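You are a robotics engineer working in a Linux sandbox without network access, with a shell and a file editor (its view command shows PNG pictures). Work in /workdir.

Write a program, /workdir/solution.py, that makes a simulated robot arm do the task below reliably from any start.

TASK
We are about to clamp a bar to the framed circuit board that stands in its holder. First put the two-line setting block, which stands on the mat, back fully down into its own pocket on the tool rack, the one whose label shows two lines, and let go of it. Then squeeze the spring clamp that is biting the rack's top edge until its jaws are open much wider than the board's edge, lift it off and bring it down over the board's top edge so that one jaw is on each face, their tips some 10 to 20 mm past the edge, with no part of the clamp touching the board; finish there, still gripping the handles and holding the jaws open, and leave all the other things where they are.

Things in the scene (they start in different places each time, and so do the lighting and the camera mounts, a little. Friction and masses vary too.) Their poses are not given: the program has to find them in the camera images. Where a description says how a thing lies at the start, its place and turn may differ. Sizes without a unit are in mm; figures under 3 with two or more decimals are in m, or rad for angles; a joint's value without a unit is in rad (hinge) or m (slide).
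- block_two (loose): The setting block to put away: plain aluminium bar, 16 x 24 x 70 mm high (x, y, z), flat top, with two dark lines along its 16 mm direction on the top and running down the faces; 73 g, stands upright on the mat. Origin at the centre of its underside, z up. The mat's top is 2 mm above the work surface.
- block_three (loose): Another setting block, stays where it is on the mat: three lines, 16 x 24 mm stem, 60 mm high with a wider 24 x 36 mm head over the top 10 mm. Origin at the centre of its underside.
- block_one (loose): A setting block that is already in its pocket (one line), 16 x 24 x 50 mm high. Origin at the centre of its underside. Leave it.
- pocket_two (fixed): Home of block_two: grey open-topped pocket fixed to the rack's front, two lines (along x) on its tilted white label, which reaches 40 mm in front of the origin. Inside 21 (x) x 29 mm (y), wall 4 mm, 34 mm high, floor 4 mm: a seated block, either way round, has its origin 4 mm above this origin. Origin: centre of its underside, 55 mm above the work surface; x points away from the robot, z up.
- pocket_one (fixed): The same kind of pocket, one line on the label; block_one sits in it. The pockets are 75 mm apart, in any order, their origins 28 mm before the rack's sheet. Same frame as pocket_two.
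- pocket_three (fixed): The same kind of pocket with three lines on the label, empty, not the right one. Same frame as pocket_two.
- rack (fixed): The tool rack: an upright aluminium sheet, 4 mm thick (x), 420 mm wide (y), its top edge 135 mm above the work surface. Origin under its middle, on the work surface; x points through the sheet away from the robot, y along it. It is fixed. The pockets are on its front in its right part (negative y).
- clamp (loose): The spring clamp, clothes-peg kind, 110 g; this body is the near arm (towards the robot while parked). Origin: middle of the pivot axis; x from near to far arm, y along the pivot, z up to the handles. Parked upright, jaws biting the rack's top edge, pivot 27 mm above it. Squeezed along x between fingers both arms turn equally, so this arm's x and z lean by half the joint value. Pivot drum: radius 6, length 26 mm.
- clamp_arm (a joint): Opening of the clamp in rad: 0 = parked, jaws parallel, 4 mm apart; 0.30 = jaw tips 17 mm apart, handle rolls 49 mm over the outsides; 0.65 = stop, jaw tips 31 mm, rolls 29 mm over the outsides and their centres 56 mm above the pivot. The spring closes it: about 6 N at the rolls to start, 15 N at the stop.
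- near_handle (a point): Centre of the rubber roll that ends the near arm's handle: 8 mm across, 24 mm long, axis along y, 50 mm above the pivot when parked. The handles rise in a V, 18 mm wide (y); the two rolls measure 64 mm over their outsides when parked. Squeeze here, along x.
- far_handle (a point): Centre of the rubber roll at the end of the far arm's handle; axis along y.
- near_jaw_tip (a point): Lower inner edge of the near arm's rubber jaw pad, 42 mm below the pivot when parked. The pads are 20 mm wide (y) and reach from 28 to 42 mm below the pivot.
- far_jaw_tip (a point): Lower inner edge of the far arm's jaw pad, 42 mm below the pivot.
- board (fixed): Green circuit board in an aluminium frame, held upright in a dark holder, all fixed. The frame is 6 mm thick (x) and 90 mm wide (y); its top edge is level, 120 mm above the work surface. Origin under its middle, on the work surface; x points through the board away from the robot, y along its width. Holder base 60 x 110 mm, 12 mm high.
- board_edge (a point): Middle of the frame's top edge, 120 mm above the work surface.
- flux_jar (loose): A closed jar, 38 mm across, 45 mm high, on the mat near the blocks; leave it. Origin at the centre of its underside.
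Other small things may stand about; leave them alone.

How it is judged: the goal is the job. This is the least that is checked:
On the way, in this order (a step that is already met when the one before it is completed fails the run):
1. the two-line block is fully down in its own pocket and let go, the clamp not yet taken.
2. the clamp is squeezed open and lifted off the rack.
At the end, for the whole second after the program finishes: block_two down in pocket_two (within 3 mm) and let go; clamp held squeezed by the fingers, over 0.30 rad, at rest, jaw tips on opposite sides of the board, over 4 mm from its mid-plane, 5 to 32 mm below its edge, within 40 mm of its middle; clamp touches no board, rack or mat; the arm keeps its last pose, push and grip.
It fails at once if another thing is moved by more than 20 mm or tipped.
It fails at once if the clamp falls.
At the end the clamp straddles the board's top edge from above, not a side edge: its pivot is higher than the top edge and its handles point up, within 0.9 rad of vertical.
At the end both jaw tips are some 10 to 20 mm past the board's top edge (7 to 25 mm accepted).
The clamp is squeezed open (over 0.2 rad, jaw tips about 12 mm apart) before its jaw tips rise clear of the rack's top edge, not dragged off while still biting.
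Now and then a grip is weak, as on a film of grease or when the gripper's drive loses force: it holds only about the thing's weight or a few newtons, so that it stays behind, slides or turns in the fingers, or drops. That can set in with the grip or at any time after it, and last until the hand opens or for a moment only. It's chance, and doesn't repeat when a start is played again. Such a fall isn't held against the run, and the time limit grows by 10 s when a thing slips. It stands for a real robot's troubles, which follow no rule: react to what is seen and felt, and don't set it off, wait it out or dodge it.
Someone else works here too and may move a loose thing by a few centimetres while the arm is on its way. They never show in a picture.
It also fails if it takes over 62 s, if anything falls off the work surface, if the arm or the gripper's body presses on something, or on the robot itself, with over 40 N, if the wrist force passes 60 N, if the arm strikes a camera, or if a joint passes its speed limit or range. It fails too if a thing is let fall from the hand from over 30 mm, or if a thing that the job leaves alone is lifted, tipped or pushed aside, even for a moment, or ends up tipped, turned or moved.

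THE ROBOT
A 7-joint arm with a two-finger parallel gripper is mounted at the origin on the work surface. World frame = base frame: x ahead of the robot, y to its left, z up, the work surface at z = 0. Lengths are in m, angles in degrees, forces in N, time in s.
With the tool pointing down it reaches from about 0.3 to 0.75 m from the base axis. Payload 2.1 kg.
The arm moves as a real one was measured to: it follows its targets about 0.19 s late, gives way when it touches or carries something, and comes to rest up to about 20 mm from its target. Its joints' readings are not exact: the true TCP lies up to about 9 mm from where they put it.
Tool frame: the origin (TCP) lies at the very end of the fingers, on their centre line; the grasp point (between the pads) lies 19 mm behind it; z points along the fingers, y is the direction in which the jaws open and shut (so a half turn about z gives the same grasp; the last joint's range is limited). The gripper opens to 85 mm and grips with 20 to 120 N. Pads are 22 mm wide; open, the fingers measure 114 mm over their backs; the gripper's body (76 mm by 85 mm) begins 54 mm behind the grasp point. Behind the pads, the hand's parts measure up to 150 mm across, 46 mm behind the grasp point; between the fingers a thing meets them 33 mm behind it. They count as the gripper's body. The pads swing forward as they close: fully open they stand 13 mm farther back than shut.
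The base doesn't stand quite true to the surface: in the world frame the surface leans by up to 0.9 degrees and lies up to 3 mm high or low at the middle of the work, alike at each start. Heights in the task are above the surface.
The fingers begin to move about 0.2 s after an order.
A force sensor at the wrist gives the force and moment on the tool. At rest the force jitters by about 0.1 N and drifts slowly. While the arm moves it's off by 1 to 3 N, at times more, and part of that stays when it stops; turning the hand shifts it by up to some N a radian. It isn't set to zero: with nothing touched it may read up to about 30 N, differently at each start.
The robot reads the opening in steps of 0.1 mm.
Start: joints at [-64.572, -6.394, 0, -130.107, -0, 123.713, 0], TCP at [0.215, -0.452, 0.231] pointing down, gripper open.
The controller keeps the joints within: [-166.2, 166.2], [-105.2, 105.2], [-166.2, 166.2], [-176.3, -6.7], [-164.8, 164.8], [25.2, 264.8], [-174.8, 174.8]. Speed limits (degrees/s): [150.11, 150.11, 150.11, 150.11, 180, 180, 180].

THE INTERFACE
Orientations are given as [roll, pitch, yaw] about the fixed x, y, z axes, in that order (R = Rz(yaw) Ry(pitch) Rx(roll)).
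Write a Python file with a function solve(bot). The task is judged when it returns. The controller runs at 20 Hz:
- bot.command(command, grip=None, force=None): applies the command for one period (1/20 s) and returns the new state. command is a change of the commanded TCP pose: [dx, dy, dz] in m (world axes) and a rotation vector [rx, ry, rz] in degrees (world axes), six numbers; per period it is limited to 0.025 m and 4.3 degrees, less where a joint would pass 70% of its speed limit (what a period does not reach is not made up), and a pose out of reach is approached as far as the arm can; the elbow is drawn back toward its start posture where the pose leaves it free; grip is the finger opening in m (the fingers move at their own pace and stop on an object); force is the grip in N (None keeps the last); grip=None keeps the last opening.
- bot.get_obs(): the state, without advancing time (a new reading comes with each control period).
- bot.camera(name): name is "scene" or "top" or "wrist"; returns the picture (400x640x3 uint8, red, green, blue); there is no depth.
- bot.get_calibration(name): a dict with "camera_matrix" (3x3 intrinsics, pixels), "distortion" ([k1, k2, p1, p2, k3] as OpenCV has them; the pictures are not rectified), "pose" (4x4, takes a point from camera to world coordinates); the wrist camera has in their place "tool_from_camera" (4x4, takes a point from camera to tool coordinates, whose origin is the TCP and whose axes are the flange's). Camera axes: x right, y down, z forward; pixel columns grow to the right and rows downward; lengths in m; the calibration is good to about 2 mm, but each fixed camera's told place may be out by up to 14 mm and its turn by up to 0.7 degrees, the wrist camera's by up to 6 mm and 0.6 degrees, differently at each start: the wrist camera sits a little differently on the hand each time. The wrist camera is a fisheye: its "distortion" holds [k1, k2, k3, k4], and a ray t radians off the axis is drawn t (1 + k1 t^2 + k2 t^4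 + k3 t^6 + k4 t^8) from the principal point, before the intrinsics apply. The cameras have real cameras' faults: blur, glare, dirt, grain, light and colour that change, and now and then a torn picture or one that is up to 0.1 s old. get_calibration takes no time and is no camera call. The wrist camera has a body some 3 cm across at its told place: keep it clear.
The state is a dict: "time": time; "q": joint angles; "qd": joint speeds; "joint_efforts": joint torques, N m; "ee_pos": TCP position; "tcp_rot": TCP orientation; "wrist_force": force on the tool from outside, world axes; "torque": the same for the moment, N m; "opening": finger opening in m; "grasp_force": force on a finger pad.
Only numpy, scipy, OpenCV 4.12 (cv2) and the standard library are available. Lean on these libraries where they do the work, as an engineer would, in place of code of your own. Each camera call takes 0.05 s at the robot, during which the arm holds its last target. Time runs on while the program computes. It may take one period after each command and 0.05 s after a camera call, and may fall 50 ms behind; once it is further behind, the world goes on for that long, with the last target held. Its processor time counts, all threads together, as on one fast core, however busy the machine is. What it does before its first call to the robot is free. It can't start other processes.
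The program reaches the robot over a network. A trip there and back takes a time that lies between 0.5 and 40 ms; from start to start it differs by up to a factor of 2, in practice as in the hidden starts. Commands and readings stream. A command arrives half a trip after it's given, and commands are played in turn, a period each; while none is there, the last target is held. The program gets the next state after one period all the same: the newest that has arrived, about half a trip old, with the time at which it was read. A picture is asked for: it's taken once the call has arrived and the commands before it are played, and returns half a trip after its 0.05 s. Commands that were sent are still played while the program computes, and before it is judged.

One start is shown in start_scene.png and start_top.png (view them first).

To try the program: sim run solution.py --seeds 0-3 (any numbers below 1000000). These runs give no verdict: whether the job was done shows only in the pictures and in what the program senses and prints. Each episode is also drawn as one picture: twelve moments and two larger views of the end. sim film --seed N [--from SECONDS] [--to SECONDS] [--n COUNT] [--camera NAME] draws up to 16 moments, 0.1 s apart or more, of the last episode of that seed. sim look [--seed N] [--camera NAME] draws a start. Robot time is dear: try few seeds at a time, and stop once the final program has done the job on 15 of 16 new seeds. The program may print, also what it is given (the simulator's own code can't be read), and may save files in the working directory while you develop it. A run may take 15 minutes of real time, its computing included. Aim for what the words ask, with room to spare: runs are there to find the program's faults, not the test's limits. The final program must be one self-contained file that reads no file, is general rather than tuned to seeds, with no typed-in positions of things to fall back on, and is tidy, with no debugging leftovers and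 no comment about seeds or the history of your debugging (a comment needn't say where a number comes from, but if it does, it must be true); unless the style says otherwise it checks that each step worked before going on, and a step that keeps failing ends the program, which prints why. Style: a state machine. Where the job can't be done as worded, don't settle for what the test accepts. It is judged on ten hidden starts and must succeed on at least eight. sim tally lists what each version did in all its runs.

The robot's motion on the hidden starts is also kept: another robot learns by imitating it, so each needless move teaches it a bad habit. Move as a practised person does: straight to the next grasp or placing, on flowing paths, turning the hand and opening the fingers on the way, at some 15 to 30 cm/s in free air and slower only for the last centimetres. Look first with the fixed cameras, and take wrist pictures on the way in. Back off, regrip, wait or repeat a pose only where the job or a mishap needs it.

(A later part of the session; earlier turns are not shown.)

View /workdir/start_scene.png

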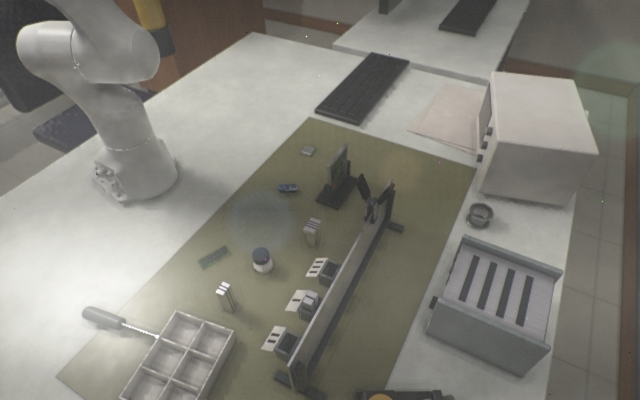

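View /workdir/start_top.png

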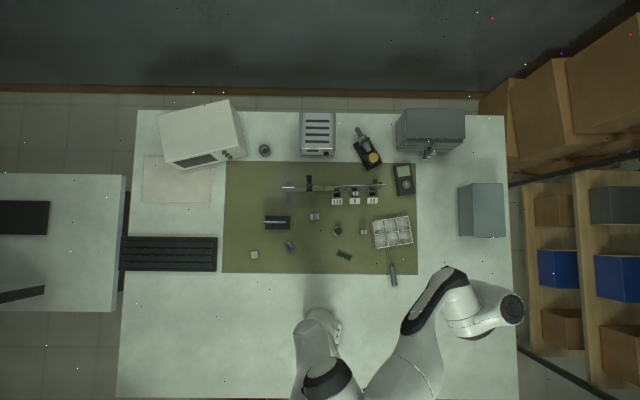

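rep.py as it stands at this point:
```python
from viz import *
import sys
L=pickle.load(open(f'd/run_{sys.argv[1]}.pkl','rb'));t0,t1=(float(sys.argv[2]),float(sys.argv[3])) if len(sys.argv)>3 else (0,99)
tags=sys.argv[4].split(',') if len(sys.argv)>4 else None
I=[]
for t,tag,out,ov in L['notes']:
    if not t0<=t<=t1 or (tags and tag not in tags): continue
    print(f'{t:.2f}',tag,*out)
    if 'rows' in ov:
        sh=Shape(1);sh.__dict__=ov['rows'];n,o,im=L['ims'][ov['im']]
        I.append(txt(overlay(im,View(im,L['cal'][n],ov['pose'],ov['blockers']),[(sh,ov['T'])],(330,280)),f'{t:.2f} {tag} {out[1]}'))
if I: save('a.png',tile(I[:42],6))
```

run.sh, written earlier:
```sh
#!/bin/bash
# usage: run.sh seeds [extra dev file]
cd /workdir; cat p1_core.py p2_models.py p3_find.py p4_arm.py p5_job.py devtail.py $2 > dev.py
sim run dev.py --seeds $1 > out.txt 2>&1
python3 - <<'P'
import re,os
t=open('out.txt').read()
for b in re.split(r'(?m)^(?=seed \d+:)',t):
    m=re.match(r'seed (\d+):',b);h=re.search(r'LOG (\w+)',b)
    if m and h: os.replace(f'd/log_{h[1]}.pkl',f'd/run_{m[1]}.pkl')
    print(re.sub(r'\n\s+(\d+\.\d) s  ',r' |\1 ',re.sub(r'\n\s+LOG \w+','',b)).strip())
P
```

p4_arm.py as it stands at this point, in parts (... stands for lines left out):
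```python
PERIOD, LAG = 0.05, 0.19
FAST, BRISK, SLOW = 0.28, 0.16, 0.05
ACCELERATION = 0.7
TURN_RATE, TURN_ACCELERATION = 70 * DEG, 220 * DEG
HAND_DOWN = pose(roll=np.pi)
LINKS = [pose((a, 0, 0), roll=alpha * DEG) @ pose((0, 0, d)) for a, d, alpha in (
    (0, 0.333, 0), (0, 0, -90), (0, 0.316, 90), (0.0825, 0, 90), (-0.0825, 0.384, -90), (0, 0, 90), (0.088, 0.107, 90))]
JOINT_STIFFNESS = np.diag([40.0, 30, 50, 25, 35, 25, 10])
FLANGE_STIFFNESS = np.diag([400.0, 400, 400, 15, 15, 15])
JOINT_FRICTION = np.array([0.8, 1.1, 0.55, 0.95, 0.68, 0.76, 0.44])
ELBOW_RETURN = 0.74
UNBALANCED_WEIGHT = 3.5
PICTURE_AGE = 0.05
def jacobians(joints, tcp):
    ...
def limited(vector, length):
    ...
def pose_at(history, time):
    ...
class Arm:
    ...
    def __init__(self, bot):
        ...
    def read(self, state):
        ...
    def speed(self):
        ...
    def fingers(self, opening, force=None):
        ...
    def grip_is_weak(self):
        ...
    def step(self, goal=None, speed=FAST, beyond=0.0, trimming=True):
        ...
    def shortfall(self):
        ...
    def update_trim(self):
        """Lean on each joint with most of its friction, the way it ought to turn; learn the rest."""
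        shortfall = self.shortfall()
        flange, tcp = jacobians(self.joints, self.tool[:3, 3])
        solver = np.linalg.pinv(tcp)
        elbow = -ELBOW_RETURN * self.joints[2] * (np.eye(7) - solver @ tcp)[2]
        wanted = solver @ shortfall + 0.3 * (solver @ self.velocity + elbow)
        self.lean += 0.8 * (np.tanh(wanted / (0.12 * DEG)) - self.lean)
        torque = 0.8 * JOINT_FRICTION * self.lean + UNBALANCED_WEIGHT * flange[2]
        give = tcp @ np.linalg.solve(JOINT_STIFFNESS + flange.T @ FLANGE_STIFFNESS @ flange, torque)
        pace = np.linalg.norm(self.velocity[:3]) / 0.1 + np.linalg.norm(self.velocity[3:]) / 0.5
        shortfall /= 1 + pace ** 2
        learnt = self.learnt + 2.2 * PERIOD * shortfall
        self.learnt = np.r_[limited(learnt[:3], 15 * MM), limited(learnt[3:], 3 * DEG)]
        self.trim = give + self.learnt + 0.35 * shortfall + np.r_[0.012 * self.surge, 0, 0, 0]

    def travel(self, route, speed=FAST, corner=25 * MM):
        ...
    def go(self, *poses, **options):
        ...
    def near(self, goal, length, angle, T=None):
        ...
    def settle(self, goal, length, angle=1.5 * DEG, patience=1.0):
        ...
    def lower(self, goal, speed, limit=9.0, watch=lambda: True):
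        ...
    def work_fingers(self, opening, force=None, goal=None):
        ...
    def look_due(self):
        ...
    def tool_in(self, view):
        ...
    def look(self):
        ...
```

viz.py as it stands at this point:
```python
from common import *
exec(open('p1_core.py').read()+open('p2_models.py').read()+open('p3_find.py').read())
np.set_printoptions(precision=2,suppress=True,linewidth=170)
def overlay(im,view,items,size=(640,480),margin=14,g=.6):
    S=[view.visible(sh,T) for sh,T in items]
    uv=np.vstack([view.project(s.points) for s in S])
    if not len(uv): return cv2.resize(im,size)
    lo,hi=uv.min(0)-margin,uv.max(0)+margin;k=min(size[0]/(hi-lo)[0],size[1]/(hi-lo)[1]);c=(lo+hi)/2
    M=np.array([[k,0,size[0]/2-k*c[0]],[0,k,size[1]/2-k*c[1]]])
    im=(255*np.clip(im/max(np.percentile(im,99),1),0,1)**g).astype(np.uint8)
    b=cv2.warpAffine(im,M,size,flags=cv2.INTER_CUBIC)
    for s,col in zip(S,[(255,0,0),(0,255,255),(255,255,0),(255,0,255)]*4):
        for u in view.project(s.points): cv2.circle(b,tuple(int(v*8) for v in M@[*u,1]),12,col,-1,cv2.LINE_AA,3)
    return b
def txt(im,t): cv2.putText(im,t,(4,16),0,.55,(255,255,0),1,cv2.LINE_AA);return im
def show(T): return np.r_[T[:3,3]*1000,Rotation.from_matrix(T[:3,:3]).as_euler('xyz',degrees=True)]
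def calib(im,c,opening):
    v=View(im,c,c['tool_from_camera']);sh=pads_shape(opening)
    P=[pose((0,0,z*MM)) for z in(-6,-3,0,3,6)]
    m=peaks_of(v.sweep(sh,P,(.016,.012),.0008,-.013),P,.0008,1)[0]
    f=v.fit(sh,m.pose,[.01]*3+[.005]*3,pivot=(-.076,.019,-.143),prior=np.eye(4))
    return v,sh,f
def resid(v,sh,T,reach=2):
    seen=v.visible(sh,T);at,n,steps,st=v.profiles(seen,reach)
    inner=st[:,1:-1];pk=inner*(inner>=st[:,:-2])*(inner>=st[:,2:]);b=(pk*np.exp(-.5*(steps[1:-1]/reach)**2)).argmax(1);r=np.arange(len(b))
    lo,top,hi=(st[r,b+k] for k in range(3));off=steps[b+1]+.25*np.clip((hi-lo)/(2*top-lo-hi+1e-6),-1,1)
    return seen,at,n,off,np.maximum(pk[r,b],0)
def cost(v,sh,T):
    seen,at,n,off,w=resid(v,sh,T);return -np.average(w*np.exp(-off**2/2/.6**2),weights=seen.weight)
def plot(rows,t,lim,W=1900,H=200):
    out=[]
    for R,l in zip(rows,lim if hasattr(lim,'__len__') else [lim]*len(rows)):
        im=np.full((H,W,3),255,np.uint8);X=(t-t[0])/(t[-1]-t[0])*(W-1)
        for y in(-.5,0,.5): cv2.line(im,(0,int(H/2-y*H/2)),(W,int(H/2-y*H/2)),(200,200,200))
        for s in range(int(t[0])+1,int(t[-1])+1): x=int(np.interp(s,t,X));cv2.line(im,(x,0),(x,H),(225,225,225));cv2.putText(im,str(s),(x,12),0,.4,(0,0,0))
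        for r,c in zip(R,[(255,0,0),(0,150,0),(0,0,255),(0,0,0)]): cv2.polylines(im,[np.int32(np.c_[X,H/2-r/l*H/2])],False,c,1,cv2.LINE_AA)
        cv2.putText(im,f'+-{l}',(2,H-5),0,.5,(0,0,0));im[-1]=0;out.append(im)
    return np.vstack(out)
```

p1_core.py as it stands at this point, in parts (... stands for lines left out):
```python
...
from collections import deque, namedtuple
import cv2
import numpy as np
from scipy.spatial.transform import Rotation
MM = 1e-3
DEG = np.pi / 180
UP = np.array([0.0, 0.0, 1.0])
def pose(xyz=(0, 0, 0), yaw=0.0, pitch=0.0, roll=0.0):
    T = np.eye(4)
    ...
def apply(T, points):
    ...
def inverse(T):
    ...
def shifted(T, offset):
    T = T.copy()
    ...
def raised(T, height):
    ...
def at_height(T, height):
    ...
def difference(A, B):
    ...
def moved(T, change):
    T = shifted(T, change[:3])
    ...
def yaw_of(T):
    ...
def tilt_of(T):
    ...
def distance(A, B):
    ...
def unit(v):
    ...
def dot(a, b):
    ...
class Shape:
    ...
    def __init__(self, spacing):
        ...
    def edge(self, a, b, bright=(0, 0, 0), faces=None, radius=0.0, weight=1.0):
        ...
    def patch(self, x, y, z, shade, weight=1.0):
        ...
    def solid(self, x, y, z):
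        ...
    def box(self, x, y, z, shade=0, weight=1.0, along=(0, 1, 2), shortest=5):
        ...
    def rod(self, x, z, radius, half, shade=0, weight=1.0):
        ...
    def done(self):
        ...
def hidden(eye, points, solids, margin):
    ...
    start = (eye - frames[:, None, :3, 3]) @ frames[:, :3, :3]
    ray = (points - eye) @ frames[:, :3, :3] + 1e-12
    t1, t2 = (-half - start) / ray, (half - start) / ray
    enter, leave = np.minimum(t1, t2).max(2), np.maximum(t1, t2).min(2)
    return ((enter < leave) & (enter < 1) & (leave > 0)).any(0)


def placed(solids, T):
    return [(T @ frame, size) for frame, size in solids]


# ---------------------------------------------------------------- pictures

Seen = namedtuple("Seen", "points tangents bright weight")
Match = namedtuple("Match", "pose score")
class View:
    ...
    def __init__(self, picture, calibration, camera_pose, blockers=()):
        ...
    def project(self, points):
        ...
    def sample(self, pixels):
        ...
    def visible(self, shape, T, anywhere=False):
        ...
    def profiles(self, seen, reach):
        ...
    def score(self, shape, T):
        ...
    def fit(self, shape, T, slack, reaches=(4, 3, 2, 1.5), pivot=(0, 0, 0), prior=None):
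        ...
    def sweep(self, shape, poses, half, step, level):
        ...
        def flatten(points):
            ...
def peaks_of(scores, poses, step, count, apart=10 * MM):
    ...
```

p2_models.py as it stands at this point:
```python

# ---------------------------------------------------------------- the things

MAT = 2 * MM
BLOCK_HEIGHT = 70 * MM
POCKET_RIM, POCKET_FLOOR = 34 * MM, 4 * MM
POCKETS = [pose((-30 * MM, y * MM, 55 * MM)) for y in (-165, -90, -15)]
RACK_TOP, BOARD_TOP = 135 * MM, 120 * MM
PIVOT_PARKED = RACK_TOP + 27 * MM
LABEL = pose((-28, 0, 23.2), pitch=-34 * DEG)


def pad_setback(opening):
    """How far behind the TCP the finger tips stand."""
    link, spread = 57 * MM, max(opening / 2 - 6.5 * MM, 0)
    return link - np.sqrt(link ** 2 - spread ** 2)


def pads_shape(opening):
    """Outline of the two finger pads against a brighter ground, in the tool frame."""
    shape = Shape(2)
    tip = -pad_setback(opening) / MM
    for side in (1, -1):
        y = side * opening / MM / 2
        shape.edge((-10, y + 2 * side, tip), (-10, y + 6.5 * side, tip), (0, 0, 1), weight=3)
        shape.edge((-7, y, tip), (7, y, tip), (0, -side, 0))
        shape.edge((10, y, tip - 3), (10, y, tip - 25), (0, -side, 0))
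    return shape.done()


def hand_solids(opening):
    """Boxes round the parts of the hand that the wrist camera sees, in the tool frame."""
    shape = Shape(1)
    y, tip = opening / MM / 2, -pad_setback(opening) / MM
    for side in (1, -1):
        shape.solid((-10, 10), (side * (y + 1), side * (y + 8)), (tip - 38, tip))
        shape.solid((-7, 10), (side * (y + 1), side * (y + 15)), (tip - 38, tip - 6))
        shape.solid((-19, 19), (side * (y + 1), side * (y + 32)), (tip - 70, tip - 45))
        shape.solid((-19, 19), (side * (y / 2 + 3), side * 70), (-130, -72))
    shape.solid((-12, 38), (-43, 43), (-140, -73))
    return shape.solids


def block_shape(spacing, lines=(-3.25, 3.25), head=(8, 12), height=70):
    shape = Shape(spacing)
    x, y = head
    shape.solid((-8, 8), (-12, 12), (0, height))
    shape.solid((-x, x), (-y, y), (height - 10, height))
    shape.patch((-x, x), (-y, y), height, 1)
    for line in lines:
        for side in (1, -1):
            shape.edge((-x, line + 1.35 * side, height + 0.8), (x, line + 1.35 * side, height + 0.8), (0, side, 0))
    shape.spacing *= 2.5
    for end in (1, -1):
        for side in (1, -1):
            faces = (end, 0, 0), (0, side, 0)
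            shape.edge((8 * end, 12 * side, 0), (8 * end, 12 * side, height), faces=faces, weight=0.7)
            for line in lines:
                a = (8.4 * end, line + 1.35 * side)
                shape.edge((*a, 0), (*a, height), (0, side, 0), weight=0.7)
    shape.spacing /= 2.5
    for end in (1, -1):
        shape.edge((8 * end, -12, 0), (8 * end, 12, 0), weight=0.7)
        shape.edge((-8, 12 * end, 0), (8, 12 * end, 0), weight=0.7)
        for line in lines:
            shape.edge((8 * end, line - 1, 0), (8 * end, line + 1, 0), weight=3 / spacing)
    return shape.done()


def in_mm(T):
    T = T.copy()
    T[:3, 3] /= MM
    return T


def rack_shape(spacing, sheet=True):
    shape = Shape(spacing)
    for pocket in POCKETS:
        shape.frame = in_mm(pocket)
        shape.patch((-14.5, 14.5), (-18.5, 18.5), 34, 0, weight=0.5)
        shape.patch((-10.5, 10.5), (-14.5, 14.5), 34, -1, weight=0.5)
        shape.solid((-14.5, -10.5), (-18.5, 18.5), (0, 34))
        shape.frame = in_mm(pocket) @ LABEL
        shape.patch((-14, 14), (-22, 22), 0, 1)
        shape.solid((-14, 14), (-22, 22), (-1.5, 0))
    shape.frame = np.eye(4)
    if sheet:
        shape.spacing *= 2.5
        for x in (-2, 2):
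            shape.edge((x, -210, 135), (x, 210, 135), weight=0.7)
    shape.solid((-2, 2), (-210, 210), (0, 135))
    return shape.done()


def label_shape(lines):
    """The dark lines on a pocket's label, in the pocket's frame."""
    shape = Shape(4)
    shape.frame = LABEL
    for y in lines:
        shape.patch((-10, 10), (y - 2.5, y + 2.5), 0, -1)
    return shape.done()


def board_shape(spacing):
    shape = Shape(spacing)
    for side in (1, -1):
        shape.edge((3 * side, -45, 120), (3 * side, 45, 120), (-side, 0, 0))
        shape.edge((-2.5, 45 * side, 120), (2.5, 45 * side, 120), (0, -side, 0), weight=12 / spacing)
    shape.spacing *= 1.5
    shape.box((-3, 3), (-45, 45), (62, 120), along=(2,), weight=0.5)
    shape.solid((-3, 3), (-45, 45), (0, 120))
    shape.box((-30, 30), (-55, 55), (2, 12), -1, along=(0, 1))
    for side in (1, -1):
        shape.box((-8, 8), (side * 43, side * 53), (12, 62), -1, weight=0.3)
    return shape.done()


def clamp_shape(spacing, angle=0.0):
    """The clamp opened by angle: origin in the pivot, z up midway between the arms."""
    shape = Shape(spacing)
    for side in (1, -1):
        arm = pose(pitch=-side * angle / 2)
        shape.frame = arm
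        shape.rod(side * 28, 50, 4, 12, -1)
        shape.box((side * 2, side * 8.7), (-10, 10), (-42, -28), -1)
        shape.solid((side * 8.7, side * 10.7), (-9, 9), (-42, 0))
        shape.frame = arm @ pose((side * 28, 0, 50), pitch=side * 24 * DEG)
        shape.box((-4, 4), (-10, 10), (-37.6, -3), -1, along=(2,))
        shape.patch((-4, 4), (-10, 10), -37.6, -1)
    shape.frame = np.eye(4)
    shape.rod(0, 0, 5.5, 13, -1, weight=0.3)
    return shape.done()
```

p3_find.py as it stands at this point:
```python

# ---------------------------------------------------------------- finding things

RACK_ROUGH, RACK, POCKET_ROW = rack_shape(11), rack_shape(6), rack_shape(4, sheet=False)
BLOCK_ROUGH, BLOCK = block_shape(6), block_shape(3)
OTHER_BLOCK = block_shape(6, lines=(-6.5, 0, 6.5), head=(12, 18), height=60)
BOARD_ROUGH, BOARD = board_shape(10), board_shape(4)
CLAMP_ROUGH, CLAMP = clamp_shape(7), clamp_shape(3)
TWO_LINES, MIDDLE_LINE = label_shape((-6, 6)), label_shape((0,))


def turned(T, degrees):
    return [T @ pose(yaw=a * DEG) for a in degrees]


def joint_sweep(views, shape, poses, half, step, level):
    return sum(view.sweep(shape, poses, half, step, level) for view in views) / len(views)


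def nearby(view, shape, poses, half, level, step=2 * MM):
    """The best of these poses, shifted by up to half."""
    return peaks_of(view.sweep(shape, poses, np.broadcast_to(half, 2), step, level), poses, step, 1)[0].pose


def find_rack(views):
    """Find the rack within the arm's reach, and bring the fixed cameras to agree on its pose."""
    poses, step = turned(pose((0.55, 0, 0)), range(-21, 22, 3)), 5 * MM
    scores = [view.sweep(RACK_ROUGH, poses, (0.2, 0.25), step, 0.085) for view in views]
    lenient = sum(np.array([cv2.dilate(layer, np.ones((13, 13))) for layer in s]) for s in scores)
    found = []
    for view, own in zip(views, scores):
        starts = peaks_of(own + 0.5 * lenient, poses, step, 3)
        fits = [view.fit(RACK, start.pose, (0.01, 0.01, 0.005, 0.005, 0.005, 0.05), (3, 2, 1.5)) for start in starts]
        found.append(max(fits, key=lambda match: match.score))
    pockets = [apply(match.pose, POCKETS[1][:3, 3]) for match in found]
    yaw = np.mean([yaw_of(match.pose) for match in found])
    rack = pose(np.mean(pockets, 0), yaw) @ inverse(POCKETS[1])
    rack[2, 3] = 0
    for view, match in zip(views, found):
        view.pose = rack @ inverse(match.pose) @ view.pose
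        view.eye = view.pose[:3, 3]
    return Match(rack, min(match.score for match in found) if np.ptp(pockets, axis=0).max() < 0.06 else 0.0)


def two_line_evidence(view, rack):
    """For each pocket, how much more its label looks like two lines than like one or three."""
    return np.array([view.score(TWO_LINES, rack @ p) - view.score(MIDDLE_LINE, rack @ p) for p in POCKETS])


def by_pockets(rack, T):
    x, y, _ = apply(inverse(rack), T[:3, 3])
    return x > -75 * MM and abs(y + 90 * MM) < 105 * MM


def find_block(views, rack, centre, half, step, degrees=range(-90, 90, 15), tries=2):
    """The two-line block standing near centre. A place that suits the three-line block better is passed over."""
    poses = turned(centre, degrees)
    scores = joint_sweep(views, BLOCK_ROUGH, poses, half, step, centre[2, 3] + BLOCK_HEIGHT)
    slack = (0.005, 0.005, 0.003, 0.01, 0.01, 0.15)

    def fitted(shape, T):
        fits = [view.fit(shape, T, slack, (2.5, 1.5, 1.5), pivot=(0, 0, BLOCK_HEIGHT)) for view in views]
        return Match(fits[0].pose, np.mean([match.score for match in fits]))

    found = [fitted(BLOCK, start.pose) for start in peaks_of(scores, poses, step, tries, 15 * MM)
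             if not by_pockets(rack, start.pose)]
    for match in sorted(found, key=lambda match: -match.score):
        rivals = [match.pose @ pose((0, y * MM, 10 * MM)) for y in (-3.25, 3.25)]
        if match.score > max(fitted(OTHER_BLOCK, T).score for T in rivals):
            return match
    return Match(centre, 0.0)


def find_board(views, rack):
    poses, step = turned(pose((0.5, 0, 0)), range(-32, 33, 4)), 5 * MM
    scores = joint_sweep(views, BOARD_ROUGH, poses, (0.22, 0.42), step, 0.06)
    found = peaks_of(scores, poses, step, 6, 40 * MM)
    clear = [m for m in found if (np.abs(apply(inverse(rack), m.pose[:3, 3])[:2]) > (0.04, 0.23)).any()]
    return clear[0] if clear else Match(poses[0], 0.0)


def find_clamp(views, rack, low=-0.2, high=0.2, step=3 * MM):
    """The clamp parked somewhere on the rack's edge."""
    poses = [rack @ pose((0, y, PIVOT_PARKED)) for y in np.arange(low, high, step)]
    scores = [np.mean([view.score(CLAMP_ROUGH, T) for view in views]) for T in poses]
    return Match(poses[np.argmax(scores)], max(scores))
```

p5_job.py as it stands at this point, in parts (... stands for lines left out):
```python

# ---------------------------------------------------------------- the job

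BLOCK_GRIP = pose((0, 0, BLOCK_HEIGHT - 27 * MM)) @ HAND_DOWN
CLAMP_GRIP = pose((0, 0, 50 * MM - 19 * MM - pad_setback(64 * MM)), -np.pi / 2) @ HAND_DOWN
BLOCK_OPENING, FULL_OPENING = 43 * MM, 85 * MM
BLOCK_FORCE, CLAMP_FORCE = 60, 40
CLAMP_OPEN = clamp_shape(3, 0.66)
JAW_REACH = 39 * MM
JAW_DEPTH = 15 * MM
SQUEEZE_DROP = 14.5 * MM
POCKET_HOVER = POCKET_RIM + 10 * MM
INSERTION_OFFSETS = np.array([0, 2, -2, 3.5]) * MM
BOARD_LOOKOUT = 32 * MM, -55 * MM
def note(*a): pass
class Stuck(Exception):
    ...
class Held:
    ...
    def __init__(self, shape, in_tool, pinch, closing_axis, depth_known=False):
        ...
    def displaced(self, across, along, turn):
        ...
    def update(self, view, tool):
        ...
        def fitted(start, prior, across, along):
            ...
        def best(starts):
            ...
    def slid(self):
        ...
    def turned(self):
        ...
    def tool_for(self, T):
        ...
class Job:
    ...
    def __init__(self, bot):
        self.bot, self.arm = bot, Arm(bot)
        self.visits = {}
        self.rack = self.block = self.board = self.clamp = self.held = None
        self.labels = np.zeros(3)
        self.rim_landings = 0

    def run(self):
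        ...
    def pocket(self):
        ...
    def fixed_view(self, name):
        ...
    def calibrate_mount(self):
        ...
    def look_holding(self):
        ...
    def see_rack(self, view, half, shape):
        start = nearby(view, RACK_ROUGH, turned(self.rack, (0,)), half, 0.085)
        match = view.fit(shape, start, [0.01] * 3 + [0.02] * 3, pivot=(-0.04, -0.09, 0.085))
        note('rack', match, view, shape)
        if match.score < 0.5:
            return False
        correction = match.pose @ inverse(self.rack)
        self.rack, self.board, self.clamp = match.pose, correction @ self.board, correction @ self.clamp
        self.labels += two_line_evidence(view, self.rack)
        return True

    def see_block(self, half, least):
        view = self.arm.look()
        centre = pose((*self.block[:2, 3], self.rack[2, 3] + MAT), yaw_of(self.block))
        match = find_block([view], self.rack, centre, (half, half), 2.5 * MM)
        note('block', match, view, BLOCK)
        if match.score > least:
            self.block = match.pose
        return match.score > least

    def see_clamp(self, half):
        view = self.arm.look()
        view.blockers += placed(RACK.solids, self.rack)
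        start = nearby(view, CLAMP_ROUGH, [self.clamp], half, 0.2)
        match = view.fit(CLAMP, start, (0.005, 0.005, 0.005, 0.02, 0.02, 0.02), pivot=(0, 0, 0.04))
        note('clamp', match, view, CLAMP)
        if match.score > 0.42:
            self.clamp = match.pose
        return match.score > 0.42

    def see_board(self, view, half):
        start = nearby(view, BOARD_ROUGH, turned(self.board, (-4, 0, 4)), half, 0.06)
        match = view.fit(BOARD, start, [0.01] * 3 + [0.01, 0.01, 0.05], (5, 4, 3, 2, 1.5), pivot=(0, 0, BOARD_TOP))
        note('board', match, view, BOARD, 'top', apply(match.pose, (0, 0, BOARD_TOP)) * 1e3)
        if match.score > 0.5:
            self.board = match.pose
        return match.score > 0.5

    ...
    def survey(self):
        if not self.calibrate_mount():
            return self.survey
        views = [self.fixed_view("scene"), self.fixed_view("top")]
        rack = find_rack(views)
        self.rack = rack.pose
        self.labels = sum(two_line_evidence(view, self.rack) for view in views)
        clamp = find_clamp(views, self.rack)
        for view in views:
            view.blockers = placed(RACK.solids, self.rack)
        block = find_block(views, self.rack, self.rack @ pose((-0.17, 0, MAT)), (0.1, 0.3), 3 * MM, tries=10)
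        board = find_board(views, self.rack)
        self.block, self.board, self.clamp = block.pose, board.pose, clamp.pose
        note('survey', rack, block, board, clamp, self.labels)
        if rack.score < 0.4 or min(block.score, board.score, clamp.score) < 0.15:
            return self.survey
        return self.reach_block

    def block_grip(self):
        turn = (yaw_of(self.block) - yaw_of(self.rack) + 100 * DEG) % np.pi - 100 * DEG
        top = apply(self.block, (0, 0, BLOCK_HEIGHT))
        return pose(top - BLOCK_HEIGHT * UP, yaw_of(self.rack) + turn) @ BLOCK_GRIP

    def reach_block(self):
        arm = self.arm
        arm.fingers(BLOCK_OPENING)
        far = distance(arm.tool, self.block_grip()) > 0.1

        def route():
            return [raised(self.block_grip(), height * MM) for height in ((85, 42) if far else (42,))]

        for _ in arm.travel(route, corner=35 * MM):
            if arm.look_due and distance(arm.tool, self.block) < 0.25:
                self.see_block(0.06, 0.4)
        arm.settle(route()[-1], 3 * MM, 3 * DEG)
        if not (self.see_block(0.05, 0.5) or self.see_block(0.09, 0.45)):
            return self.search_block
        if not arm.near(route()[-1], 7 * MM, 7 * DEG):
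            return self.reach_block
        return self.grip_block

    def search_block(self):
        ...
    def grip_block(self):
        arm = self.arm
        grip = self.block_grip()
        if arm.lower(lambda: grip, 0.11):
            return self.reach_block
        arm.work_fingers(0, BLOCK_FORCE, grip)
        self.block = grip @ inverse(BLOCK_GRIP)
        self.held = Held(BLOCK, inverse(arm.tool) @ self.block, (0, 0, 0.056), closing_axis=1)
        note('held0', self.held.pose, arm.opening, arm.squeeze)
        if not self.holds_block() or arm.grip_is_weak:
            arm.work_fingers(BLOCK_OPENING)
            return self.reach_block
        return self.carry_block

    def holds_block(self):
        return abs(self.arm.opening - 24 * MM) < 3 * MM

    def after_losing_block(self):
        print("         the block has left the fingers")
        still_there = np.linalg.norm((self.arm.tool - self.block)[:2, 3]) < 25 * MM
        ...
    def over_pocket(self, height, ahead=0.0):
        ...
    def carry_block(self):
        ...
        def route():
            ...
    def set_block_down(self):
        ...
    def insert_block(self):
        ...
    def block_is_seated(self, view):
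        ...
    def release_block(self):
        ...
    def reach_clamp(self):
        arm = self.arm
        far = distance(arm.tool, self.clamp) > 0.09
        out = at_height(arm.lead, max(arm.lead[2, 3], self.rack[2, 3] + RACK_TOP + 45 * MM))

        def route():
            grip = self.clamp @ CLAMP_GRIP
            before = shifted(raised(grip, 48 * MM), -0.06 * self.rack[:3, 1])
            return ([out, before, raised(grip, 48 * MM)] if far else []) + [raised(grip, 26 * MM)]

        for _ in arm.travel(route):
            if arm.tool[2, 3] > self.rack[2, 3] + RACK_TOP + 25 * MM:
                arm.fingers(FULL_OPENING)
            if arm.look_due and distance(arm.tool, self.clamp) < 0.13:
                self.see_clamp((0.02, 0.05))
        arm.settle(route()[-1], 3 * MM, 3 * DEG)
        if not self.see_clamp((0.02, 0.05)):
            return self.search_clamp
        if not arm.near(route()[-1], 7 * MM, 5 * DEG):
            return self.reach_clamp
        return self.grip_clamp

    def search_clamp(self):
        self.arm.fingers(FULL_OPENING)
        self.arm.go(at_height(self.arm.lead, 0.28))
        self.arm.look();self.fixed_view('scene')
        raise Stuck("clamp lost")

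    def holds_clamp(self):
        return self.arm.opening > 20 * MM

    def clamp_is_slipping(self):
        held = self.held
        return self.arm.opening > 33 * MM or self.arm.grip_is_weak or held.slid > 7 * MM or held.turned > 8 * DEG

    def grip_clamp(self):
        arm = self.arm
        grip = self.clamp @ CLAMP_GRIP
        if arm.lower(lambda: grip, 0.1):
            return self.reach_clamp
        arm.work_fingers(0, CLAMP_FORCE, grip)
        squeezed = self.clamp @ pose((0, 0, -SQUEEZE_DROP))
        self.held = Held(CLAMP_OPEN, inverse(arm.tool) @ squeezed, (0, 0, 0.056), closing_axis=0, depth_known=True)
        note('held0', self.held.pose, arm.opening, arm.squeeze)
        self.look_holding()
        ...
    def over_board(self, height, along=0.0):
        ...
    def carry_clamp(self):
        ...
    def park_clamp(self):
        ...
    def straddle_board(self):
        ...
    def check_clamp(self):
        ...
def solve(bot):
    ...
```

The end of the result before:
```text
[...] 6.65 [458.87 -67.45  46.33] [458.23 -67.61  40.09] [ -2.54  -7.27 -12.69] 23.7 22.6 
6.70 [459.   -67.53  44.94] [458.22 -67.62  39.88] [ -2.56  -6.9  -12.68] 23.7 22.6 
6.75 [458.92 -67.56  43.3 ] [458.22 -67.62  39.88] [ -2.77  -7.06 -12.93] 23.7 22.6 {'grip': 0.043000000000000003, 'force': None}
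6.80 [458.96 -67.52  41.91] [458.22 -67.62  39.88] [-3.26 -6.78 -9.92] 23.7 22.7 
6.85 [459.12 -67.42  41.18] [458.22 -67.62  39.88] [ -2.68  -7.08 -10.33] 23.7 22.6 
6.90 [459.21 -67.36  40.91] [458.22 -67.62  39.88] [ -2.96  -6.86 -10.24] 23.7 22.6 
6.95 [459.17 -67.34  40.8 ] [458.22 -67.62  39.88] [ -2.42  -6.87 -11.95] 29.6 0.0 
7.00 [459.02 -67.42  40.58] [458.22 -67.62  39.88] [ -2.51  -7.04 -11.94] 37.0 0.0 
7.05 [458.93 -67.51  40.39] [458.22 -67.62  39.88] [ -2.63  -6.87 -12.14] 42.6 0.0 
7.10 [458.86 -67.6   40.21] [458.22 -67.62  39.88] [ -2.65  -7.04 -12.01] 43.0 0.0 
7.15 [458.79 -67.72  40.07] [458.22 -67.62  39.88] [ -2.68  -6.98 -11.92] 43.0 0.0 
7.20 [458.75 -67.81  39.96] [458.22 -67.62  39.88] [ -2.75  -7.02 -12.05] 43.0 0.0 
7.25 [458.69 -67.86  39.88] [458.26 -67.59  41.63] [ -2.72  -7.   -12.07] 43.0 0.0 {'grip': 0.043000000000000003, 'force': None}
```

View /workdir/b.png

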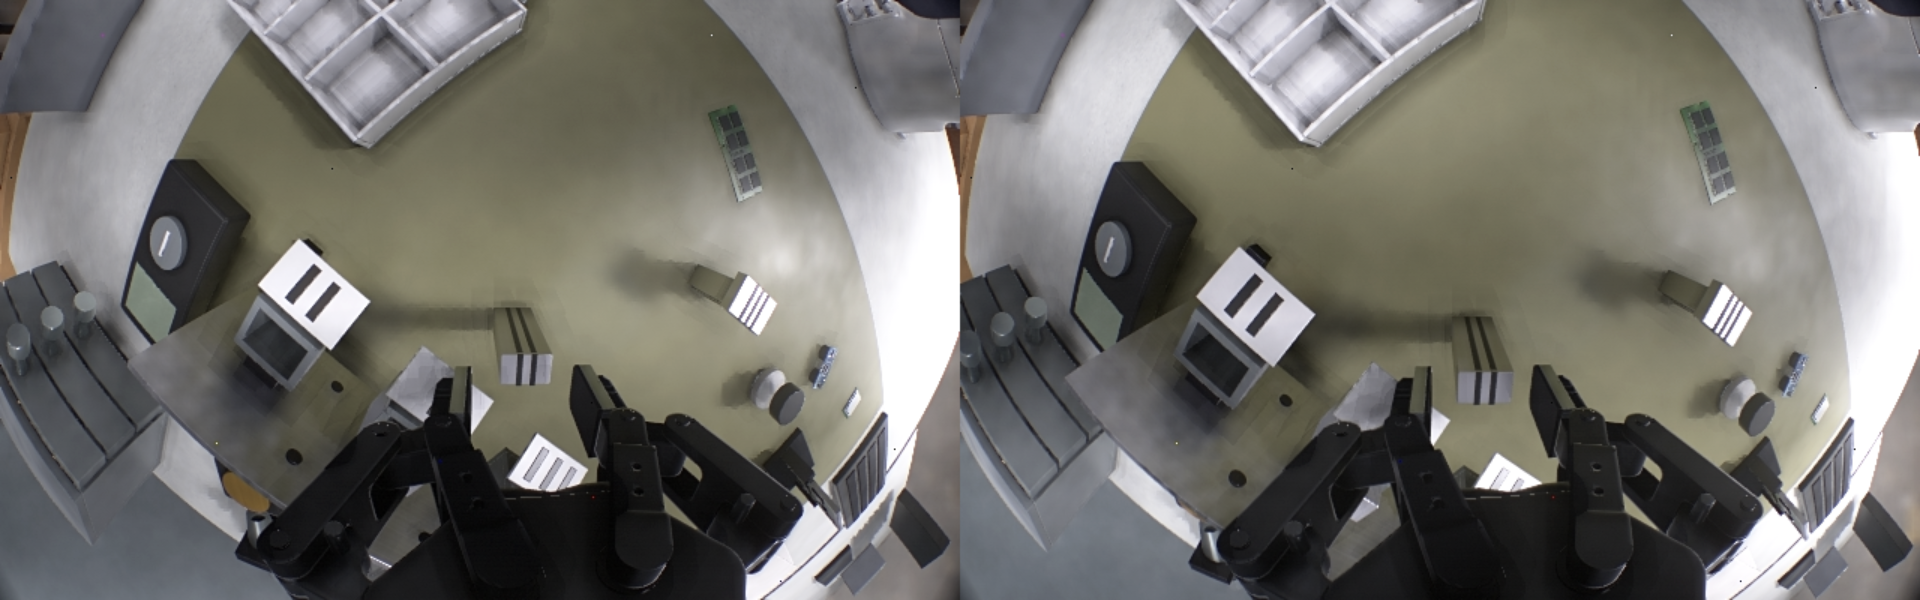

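```bash
cd /workdir; python3 - <<'E'
s=open('p4_arm.py').read().replace("0.012 * self.surge","0.006 * self.surge");open('p4_arm.py','w').write(s)
s=open('p1_core.py').read()
s=s.replace('''def placed(solids, T):''','''def clearance(points, solids):
    """The least distance from the points to the boxes; negative if one is inside."""
    beyond = np.array([np.abs(apply(inverse(T), points)) - half for T, half in solids])
    return (np.linalg.norm(np.maximum(beyond, 0), axis=2) + np.minimum(beyond.max(2), 0)).min()


def placed(solids, T):''')
open('p1_core.py','w').write(s)
s=open('p2_models.py').read()
s=s.replace('''def label_shape''','''def rack_bulk():
    """Boxes that the hand must keep out of: the sheet, and the pockets with labels and contents."""
    shape = Shape(1)
    shape.solid((-2, 2), (-210, 210), (0, 135))
    for pocket in POCKETS:
        shape.frame = in_mm(pocket)
        shape.solid((-14.5, 28), (-18.5, 18.5), (0, 34))
        shape.solid((-10.5, 10.5), (-14.5, 14.5), (34, 54))
        shape.frame = in_mm(pocket) @ LABEL
        shape.solid((-14, 14), (-22, 22), (-15, 0))
    return shape.solids


def label_shape''')
open('p2_models.py','w').write(s)
s=open('p3_find.py').read()
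s=s.replace('''def find_board''','''def find_other_block(views, centre, half, step):
    poses = turned(centre, range(-90, 90, 20))
    return peaks_of(joint_sweep(views, OTHER_BLOCK, poses, half, step, 0.062), poses, step, 1)[0]


def find_board''')
s=s.replace("return x > -75 * MM and","return x > -72 * MM and")
open('p3_find.py','w').write(s)

s=open('p5_job.py').read()
s=s.replace("BLOCK_HEIGHT - 27 * MM","BLOCK_HEIGHT - 23 * MM").replace("(0, 0, 0.056), closing_axis=1","(0, 0, 0.058), closing_axis=1")
s=s.replace("BLOCK_FORCE, CLAMP_FORCE","""BLOCK_HOVER = 38 * MM
CORNER_TWISTS = np.radians([30, -30, 45, -45, 60, -60])
HAND_POINTS = np.vstack([apply(T, (np.array(list(np.ndindex(3, 3, 5))) / (1, 1, 2) - 1) * half)
                         for T, half in hand_solids(BLOCK_OPENING)])
RACK_BULK = rack_bulk()
BLOCK_FORCE, CLAMP_FORCE""")
s=s.replace("self.rack = self.block = self.board = self.clamp = self.held = None","self.rack = self.block = self.other_block = self.board = self.clamp = self.held = None\n        self.twist, self.bumped = 0.0, False")
s=s.replace('''        if match.score < 0.5:
            return False
        correction = match.pose @ inverse(self.rack)
        self.rack, self.board, self.clamp = match.pose, correction @ self.board, correction @ self.clamp
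''','''        if match.score < 0.5 or len(view.visible(shape, match.pose).points) < 0.2 * len(shape.points):
            return False
        correction = match.pose @ inverse(self.rack)
        self.rack, self.board, self.clamp, self.other_block = (
            correction @ T for T in (self.rack, self.board, self.clamp, self.other_block))
''')
a=s.index('    def see_block');b=s.index('    def see_clamp')
s=s[:a]+'''    def on_mat(self, T):
        """T, stood upright on the mat."""
        x, y, _ = apply(inverse(self.rack), T[:3, 3])
        return self.rack @ pose((x, y, MAT), yaw_of(T) - yaw_of(self.rack))

    def see_block(self, half, least):
        view = self.arm.look()
        if distance(self.block, self.rack @ POCKETS[1]) < 0.2 and self.arm.speed < 0.15:
            self.see_rack(view, 0.03, RACK)
        match = find_block([view], self.rack, self.on_mat(self.block), (half, half), 2.5 * MM)
        note('block', match, view, BLOCK)
        if match.score > least:
            self.block = match.pose
            self.choose_twist()
        return match.score > least

'''+s[b:]
s=s.replace('''        block = find_block(views, self.rack, self.rack @ pose((-0.17, 0, MAT)), (0.1, 0.3), 3 * MM, tries=10)
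''','''        before_rack = self.rack @ pose((-0.17, 0, MAT)), (0.1, 0.3), 3 * MM
        block = find_block(views, self.rack, *before_rack, tries=10)
        self.other_block = find_other_block(views, *before_rack).pose
''')
a=s.index('    def block_grip');b=s.index('        for _ in arm.travel(route, corner=35')
s=s[:a]+'''    def block_grip(self, block, twist):
        """The grip across the block's width, or, turned from that by twist, across its corners."""
        turn = (yaw_of(block) + twist - yaw_of(self.rack) + 100 * DEG) % np.pi - 100 * DEG
        return pose(apply(block, BLOCK_GRIP[:3, 3]), yaw_of(self.rack) + turn) @ HAND_DOWN

    def room_for(self, block, twist):
        """How near the hand would come to other things on its way down to this grip."""
        points = apply(self.block_grip(block, twist), HAND_POINTS)
        things = placed(RACK_BULK, self.rack) + placed(BOARD.solids, self.board) + placed(OTHER_BLOCK.solids, self.other_block)
        return clearance(np.vstack([points + height * MM * UP for height in (0, 12, 24)]), things)

    def choose_twist(self):
        if self.room_for(self.block, self.twist) < 2 * MM or (self.bumped and not self.twist):
            twists = CORNER_TWISTS if self.bumped else np.r_[0, CORNER_TWISTS]
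            self.twist = max(twists, key=lambda twist: min(self.room_for(self.block, twist), 8 * MM))
        note('room', self.twist, self.room_for(self.block, 0) * 1e3, self.room_for(self.block, self.twist) * 1e3)

    def reach_block(self):
        arm = self.arm
        arm.fingers(BLOCK_OPENING)
        low = arm.lead[2, 3] < self.block[2, 3] + BLOCK_HEIGHT
        far = distance(arm.tool, self.block) > 0.15
        clear = at_height(arm.lead, self.block[2, 3] + BLOCK_HEIGHT + 15 * MM)

        def route():
            grip = self.block_grip(self.block, self.twist)
            return [raised(grip, BLOCK_HOVER + 43 * MM)] * int(far) + [raised(grip, BLOCK_HOVER)]

        if low:
            arm.go(clear)
'''+s[b:]
s=s.replace('''        grip = self.block_grip()
        if arm.lower(lambda: grip, 0.11):
            return self.reach_block
        arm.work_fingers(0, BLOCK_FORCE, grip)
        self.block = grip @ inverse(BLOCK_GRIP)
''','''        grip = self.block_grip(self.block, self.twist)
        self.bumped = arm.lower(lambda: grip, 0.11, 6)
        if self.bumped:
            return self.reach_block
        if self.twist:
            return self.shift_block
        arm.work_fingers(0, BLOCK_FORCE, grip)
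        self.block = grip @ inverse(BLOCK_GRIP)
''')
s=s.replace('''    def holds_block(self):''','''    def shift_block(self):
        """There is no room for the proper grip: take the block by its corners and stand it farther off."""
        arm = self.arm
        grip = self.block_grip(self.block, self.twist)
        arm.work_fingers(0, BLOCK_FORCE, grip)
        shifts = [apply(pose(yaw=yaw_of(self.rack) + a * DEG), (-35 * MM, 0, 0)) for a in (0, 40, -40, 80, -80)]
        shift = max(shifts, key=lambda s: min(self.room_for(shifted(self.block, s), 0), 12 * MM))
        arm.go(raised(grip, 6 * MM), raised(shifted(grip, shift), 6 * MM), speed=BRISK, corner=4 * MM)
        arm.lower(lambda: raised(shifted(grip, shift), -3 * MM), SLOW, 2.5)
        arm.work_fingers(BLOCK_OPENING)
        self.block, self.twist = shifted(self.block, shift), 0.0
        return self.reach_block

    def holds_block(self):''')
a=s.index('    def search_clamp');b=s.index('    def holds_clamp')
s=s[:a]+'''    def search_clamp(self):
        """The clamp is not where it was thought to be: it may bite the rack or the board, lower down or leaning."""
        arm = self.arm
        arm.fingers(FULL_OPENING)
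        edges = [(self.rack, RACK_TOP, 0.2), (self.board, BOARD_TOP, 0.04)]
        spots = [T @ pose((0, np.clip(apply(inverse(T), arm.tool[:3, 3])[1], -half, half), top + 27 * MM))
                 for T, top, half in edges]
        for spot in sorted(spots, key=lambda T: distance(T, arm.tool)):
            lookout = at_height(spot @ CLAMP_GRIP, self.rack[2, 3] + 0.25)
            arm.go(at_height(arm.lead, lookout[2, 3]), lookout)
            arm.settle(lookout, 8 * MM, 3 * DEG)
            poses = [spot @ pose((0, 0, (-35 - drop) * MM), roll=lean * DEG) @ pose((0, 0, 35 * MM))
                     for drop in (0, 7, 14, 21) for lean in range(-30, 31, 10)]
            if self.see_clamp(poses, (0.015, 0.09), (0.005, 0.005, 0.008, 0.1, 0.02, 0.02)):
                return self.reach_clamp
        raise Stuck("the clamp is neither on the rack nor on the board")

'''+s[b:]
a=s.index('    def see_clamp');b=s.index('    def see_board')
s=s[:a]+'''    def see_clamp(self, poses, half, slack=(0.005, 0.005, 0.005, 0.03, 0.02, 0.02)):
        view = self.arm.look()
        view.blockers += placed(RACK.solids, self.rack)
        match = view.fit(CLAMP, nearby(view, CLAMP_ROUGH, poses, half, 0.2), slack, pivot=(0, 0, 0.04))
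        note('clamp', match, view, CLAMP)
        if match.score > 0.42:
            self.clamp = match.pose
        return match.score > 0.42

'''+s[b:]
s=s.replace("self.see_clamp((0.02, 0.05))","self.see_clamp([self.clamp], (0.02, 0.05))")
open('p5_job.py','w').write(s)
E
./run.sh 16 | grep -v drawn; python3 rep.py 16 0 14 room,block,rack; ./run.sh 24-35 | grep -v drawn
```

```text

seed 16: ran (26.11 s, 2.62 s of it while the program computed)
  peaks (forces smoothed over 0.04 s; joint_speed as a share of its limit): {'wrist_N': 7.43, 'joint_speed': 0.55}; upsets: ['block_two was moved 20 mm at 2.3 s']
  printed: |0.0 survey |0.0 reach_block |4.7 grip_block |5.6 shift_block |7.7 reach_block |9.9 grip_block |11.3 carry_block |14.1 insert_block |15.7 release_block |16.2 reach_clamp |18.7 grip_clamp |20.2 carry_clamp |22.9 straddle_board |24.5 check_clamp
1 run
2.46 block [ 481.18 -149.37    2.      0.      0.     39.85] 0.0
2.81 block [ 499.31 -159.55    2.21   -0.03   -0.01   41.63] 0.57
2.81 room -0.7853981633974483 -6.320793396403644 12.522758435226176
3.16 block [ 500.71 -158.94    1.67   -0.29   -0.1    40.52] 0.79
3.16 room -0.7853981633974483 -7.2194688792022665 10.676595777957836
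3.52 rack [595.58 -93.11   1.36  -0.38  -0.18  -1.89] 0.83
3.52 block [ 501.68 -159.09    2.2    -0.58   -0.02   40.41] 0.83
3.52 room -0.7853981633974483 -6.46855067811618 10.57532663246507
3.88 rack [595.67 -93.44   0.71  -0.96  -0.29  -2.03] 0.72
3.88 block [ 502.09 -158.65    1.21   -0.96    0.2    40.15] 0.78
3.88 room -0.7853981633974483 -5.904718269601421 9.919040145520697
4.24 rack [596.57 -93.26  -0.18  -1.14  -0.39  -2.22] 0.74
4.24 block [ 502.4  -158.59    0.69   -1.02    0.19   39.68] 0.8
4.24 room -0.7853981633974483 -6.010243332556552 10.05484637695249
4.72 rack [596.41 -92.92   0.11  -0.92  -0.41  -2.07] 0.84
4.72 block [ 502.36 -158.51    1.02   -1.01    0.2    39.58] 0.8
4.72 room -0.7853981633974483 -6.148375135119331 10.068174950665217
8.47 rack [596.68 -92.51  -0.52  -1.02  -0.41  -2.33] 0.9
8.47 block [ 466.87 -157.9     1.15   -1.03    0.17   39.65] 0.75
8.47 room 0.0 23.684482833403056 23.684482833403056
8.84 rack [597.55 -92.72  -1.33  -1.04  -0.4   -2.42] 0.83
8.84 block [ 466.86 -157.96    1.29   -1.01    0.18   39.56] 0.75
8.84 room 0.0 23.809309919110127 23.809309919110127
9.21 rack [596.61 -93.84   0.06  -0.93  -0.43  -2.47] 0.84
9.21 block [ 466.79 -158.12    1.25   -1.01    0.17   39.5 ] 0.68
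9.21 room 0.0 23.828548331391094 23.828548331391094
9.57 rack [597.33 -93.73  -0.81  -1.31  -0.47  -2.58] 0.81
9.57 block [ 467.11 -158.14    0.31   -1.12    0.25   39.48] 0.73
9.57 room 0.0 23.29656626343799 23.29656626343799
9.94 rack [597.77 -93.66  -0.96  -1.28  -0.68  -2.41] 0.84
9.94 block [ 467.22 -158.1    -0.18   -1.18    0.15   39.2 ] 0.73
9.94 room 0.0 23.561591823056013 23.561591823056013
11.42 rack [598.43 -92.42   0.17  -0.99  -1.19  -2.32] 0.86
11.78 rack [598.68 -92.45   0.53  -0.92  -1.38  -2.25] 0.82
12.14 rack [597.59 -93.37  -0.07  -1.16  -1.34  -1.83] 0.76
12.50 rack [596.42 -94.71   1.99  -0.68  -1.19  -2.01] 0.82
12.85 rack [ 600.28 -101.63    3.8    -0.06   -1.22   -3.2 ] 0.83
13.21 rack [ 609.28 -103.51   -0.65   -0.06   -0.82   -4.52] 0.82
13.57 rack [595.01 -96.1   -0.45  -0.89  -0.84  -2.11] 0.81
13.92 rack [595.1  -95.94  -0.59  -0.9   -0.96  -2.05] 0.82

seed 24: ran (19.27 s, 1.54 s of it while the program computed)
  peaks (forces smoothed over 0.04 s; joint_speed as a share of its limit): {'wrist_N': 8.89, 'joint_speed': 0.49}; upsets: ['block_two was moved 35 mm at 2.0 s']
  printed: |0.0 survey |0.0 reach_block |3.5 grip_block |4.8 carry_block |7.9 insert_block |9.3 release_block |9.9 reach_clamp |12.2 grip_clamp |13.8 carry_clamp |16.1 straddle_board |17.5 check_clamp
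seed 25: ran (24.22 s, 1.7 s of it while the program computed)
  peaks (forces smoothed over 0.04 s; joint_speed as a share of its limit): {'wrist_N': 16.12, 'joint_speed': 0.49}
  printed: |0.0 survey |0.0 reach_block |3.6 grip_block |5.0 carry_block |5.7 set_block_down |8.1 reach_block |9.0 grip_block |10.3 carry_block |12.8 insert_block |14.3 release_block |14.8 reach_clamp |17.2 grip_clamp |18.8 carry_clamp |20.6 straddle_board |22.5 check_clamp
seed 26: ran (21.88 s, 1.56 s of it while the program computed)
  peaks (forces smoothed over 0.04 s; joint_speed as a share of its limit): {'wrist_N': 9.36, 'joint_speed': 0.55}
  printed: |0.0 survey |0.0 reach_block |4.9 grip_block |6.3 carry_block |10.1 insert_block |11.6 release_block |12.2 reach_clamp |14.7 grip_clamp |16.3 carry_clamp |18.7 straddle_board |20.2 check_clamp
seed 27: ran (20.61 s, 1.87 s of it while the program computed)
  peaks (forces smoothed over 0.04 s; joint_speed as a share of its limit): {'wrist_N': 10.83, 'joint_speed': 0.48}; upsets: ['block_two was moved 32 mm at 2.5 s']
  printed: |0.0 survey |0.0 reach_block |4.7 grip_block |6.1 carry_block |8.7 insert_block |10.7 release_block |11.3 reach_clamp |13.7 grip_clamp |15.2 carry_clamp |17.4 straddle_board |19.0 check_clamp
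seed 28: ran (21.1 s, 1.36 s of it while the program computed)
  peaks (forces smoothed over 0.04 s; joint_speed as a share of its limit): {'wrist_N': 7.8, 'joint_speed': 0.53}
  printed: |0.0 survey |0.0 reach_block |5.2 grip_block |6.7 carry_block |9.1 insert_block |11.1 release_block |11.6 reach_clamp |14.0 grip_clamp |15.6 carry_clamp |17.6 straddle_board |19.3 check_clamp
seed 29: ran (22.17 s, 1.44 s of it while the program computed)
  peaks (forces smoothed over 0.04 s; joint_speed as a share of its limit): {'wrist_N': 9.65, 'joint_speed': 0.55}
  printed: |0.0 survey |0.0 reach_block |5.0 grip_block |6.3 carry_block |9.3 insert_block |11.5 release_block |12.1 reach_clamp |14.8 grip_clamp |16.4 carry_clamp |19.0 straddle_board |20.5 check_clamp
seed 30: ran (19.14 s, 1.54 s of it while the program computed)
  peaks (forces smoothed over 0.04 s; joint_speed as a share of its limit): {'wrist_N': 8.88, 'joint_speed': 0.53}
  printed: |0.0 survey |0.0 reach_block |3.9 grip_block |5.3 carry_block |7.5 insert_block |9.2 release_block |9.8 reach_clamp |12.1 grip_clamp |13.6 carry_clamp |16.0 straddle_board |17.4 check_clamp
seed 31: ran (20.99 s, 1.18 s of it while the program computed)
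  peaks (forces smoothed over 0.04 s; joint_speed as a share of its limit): {'wrist_N': 8.51, 'joint_speed': 0.54}; upsets: ['block_two was moved 18 mm at 3.1 s']
  printed: |0.0 survey |0.0 reach_block |5.0 grip_block |6.3 carry_block |9.1 insert_block |11.2 release_block |11.8 reach_clamp |14.1 grip_clamp |15.7 carry_clamp |17.9 straddle_board |19.4 check_clamp
seed 32: ran (20.11 s, 1.66 s of it while the program computed)
  peaks (forces smoothed over 0.04 s; joint_speed as a share of its limit): {'wrist_N': 9.39, 'joint_speed': 0.55}
  printed: |0.0 survey |0.0 reach_block |4.4 grip_block |5.8 carry_block |8.3 insert_block |10.3 release_block |10.8 reach_clamp |13.3 grip_clamp |14.9 carry_clamp |16.8 straddle_board |18.5 check_clamp
seed 33: ran (26.35 s, 1.46 s of it while the program computed)
  peaks (forces smoothed over 0.04 s; joint_speed as a share of its limit): {'wrist_N': 7.56, 'joint_speed': 0.47}; upsets: ['block_two was moved 18 mm at 3.2 s']
  printed: |0.0 survey |0.0 reach_block |4.7 grip_block |6.0 carry_block |6.2 set_block_down |7.3 reach_block |8.3 grip_block |9.6 carry_block |12.1 insert_block
             the block has met the pocket's rim |14.3 insert_block |16.5 release_block |17.0 reach_clamp |19.5 grip_clamp |21.0 carry_clamp |23.3 straddle_board |24.7 check_clamp
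seed 34: ran (21.13 s, 1.68 s of it while the program computed)
  peaks (forces smoothed over 0.04 s; joint_speed as a share of its limit): {'wrist_N': 8.76, 'joint_speed': 0.55}
  printed: |0.0 survey |0.0 reach_block |4.7 grip_block |6.0 carry_block |8.9 insert_block |10.5 release_block |11.1 reach_clamp |14.3 grip_clamp |15.8 carry_clamp |18.0 straddle_board |19.5 check_clamp
seed 35: ran (17.42 s, 0.88 s of it while the program computed)
  peaks (forces smoothed over 0.04 s; joint_speed as a share of its limit): {'wrist_N': 21.1, 'joint_speed': 0.31}; upsets: ['block_two was moved 22 mm at 2.7 s']
  printed: |0.0 survey |0.0 reach_block |5.4 grip_block |6.1 reach_block |7.8 grip_block |8.2 reach_block |9.1 grip_block |9.6 reach_block |10.4 grip_block |10.9 reach_block |11.7 grip_block |12.2 reach_block |13.0 grip_block |13.5 reach_block |14.3 grip_block |14.8 reach_block |15.6 grip_block
    Stopped: 'reach_block' keeps failing
12 run
```

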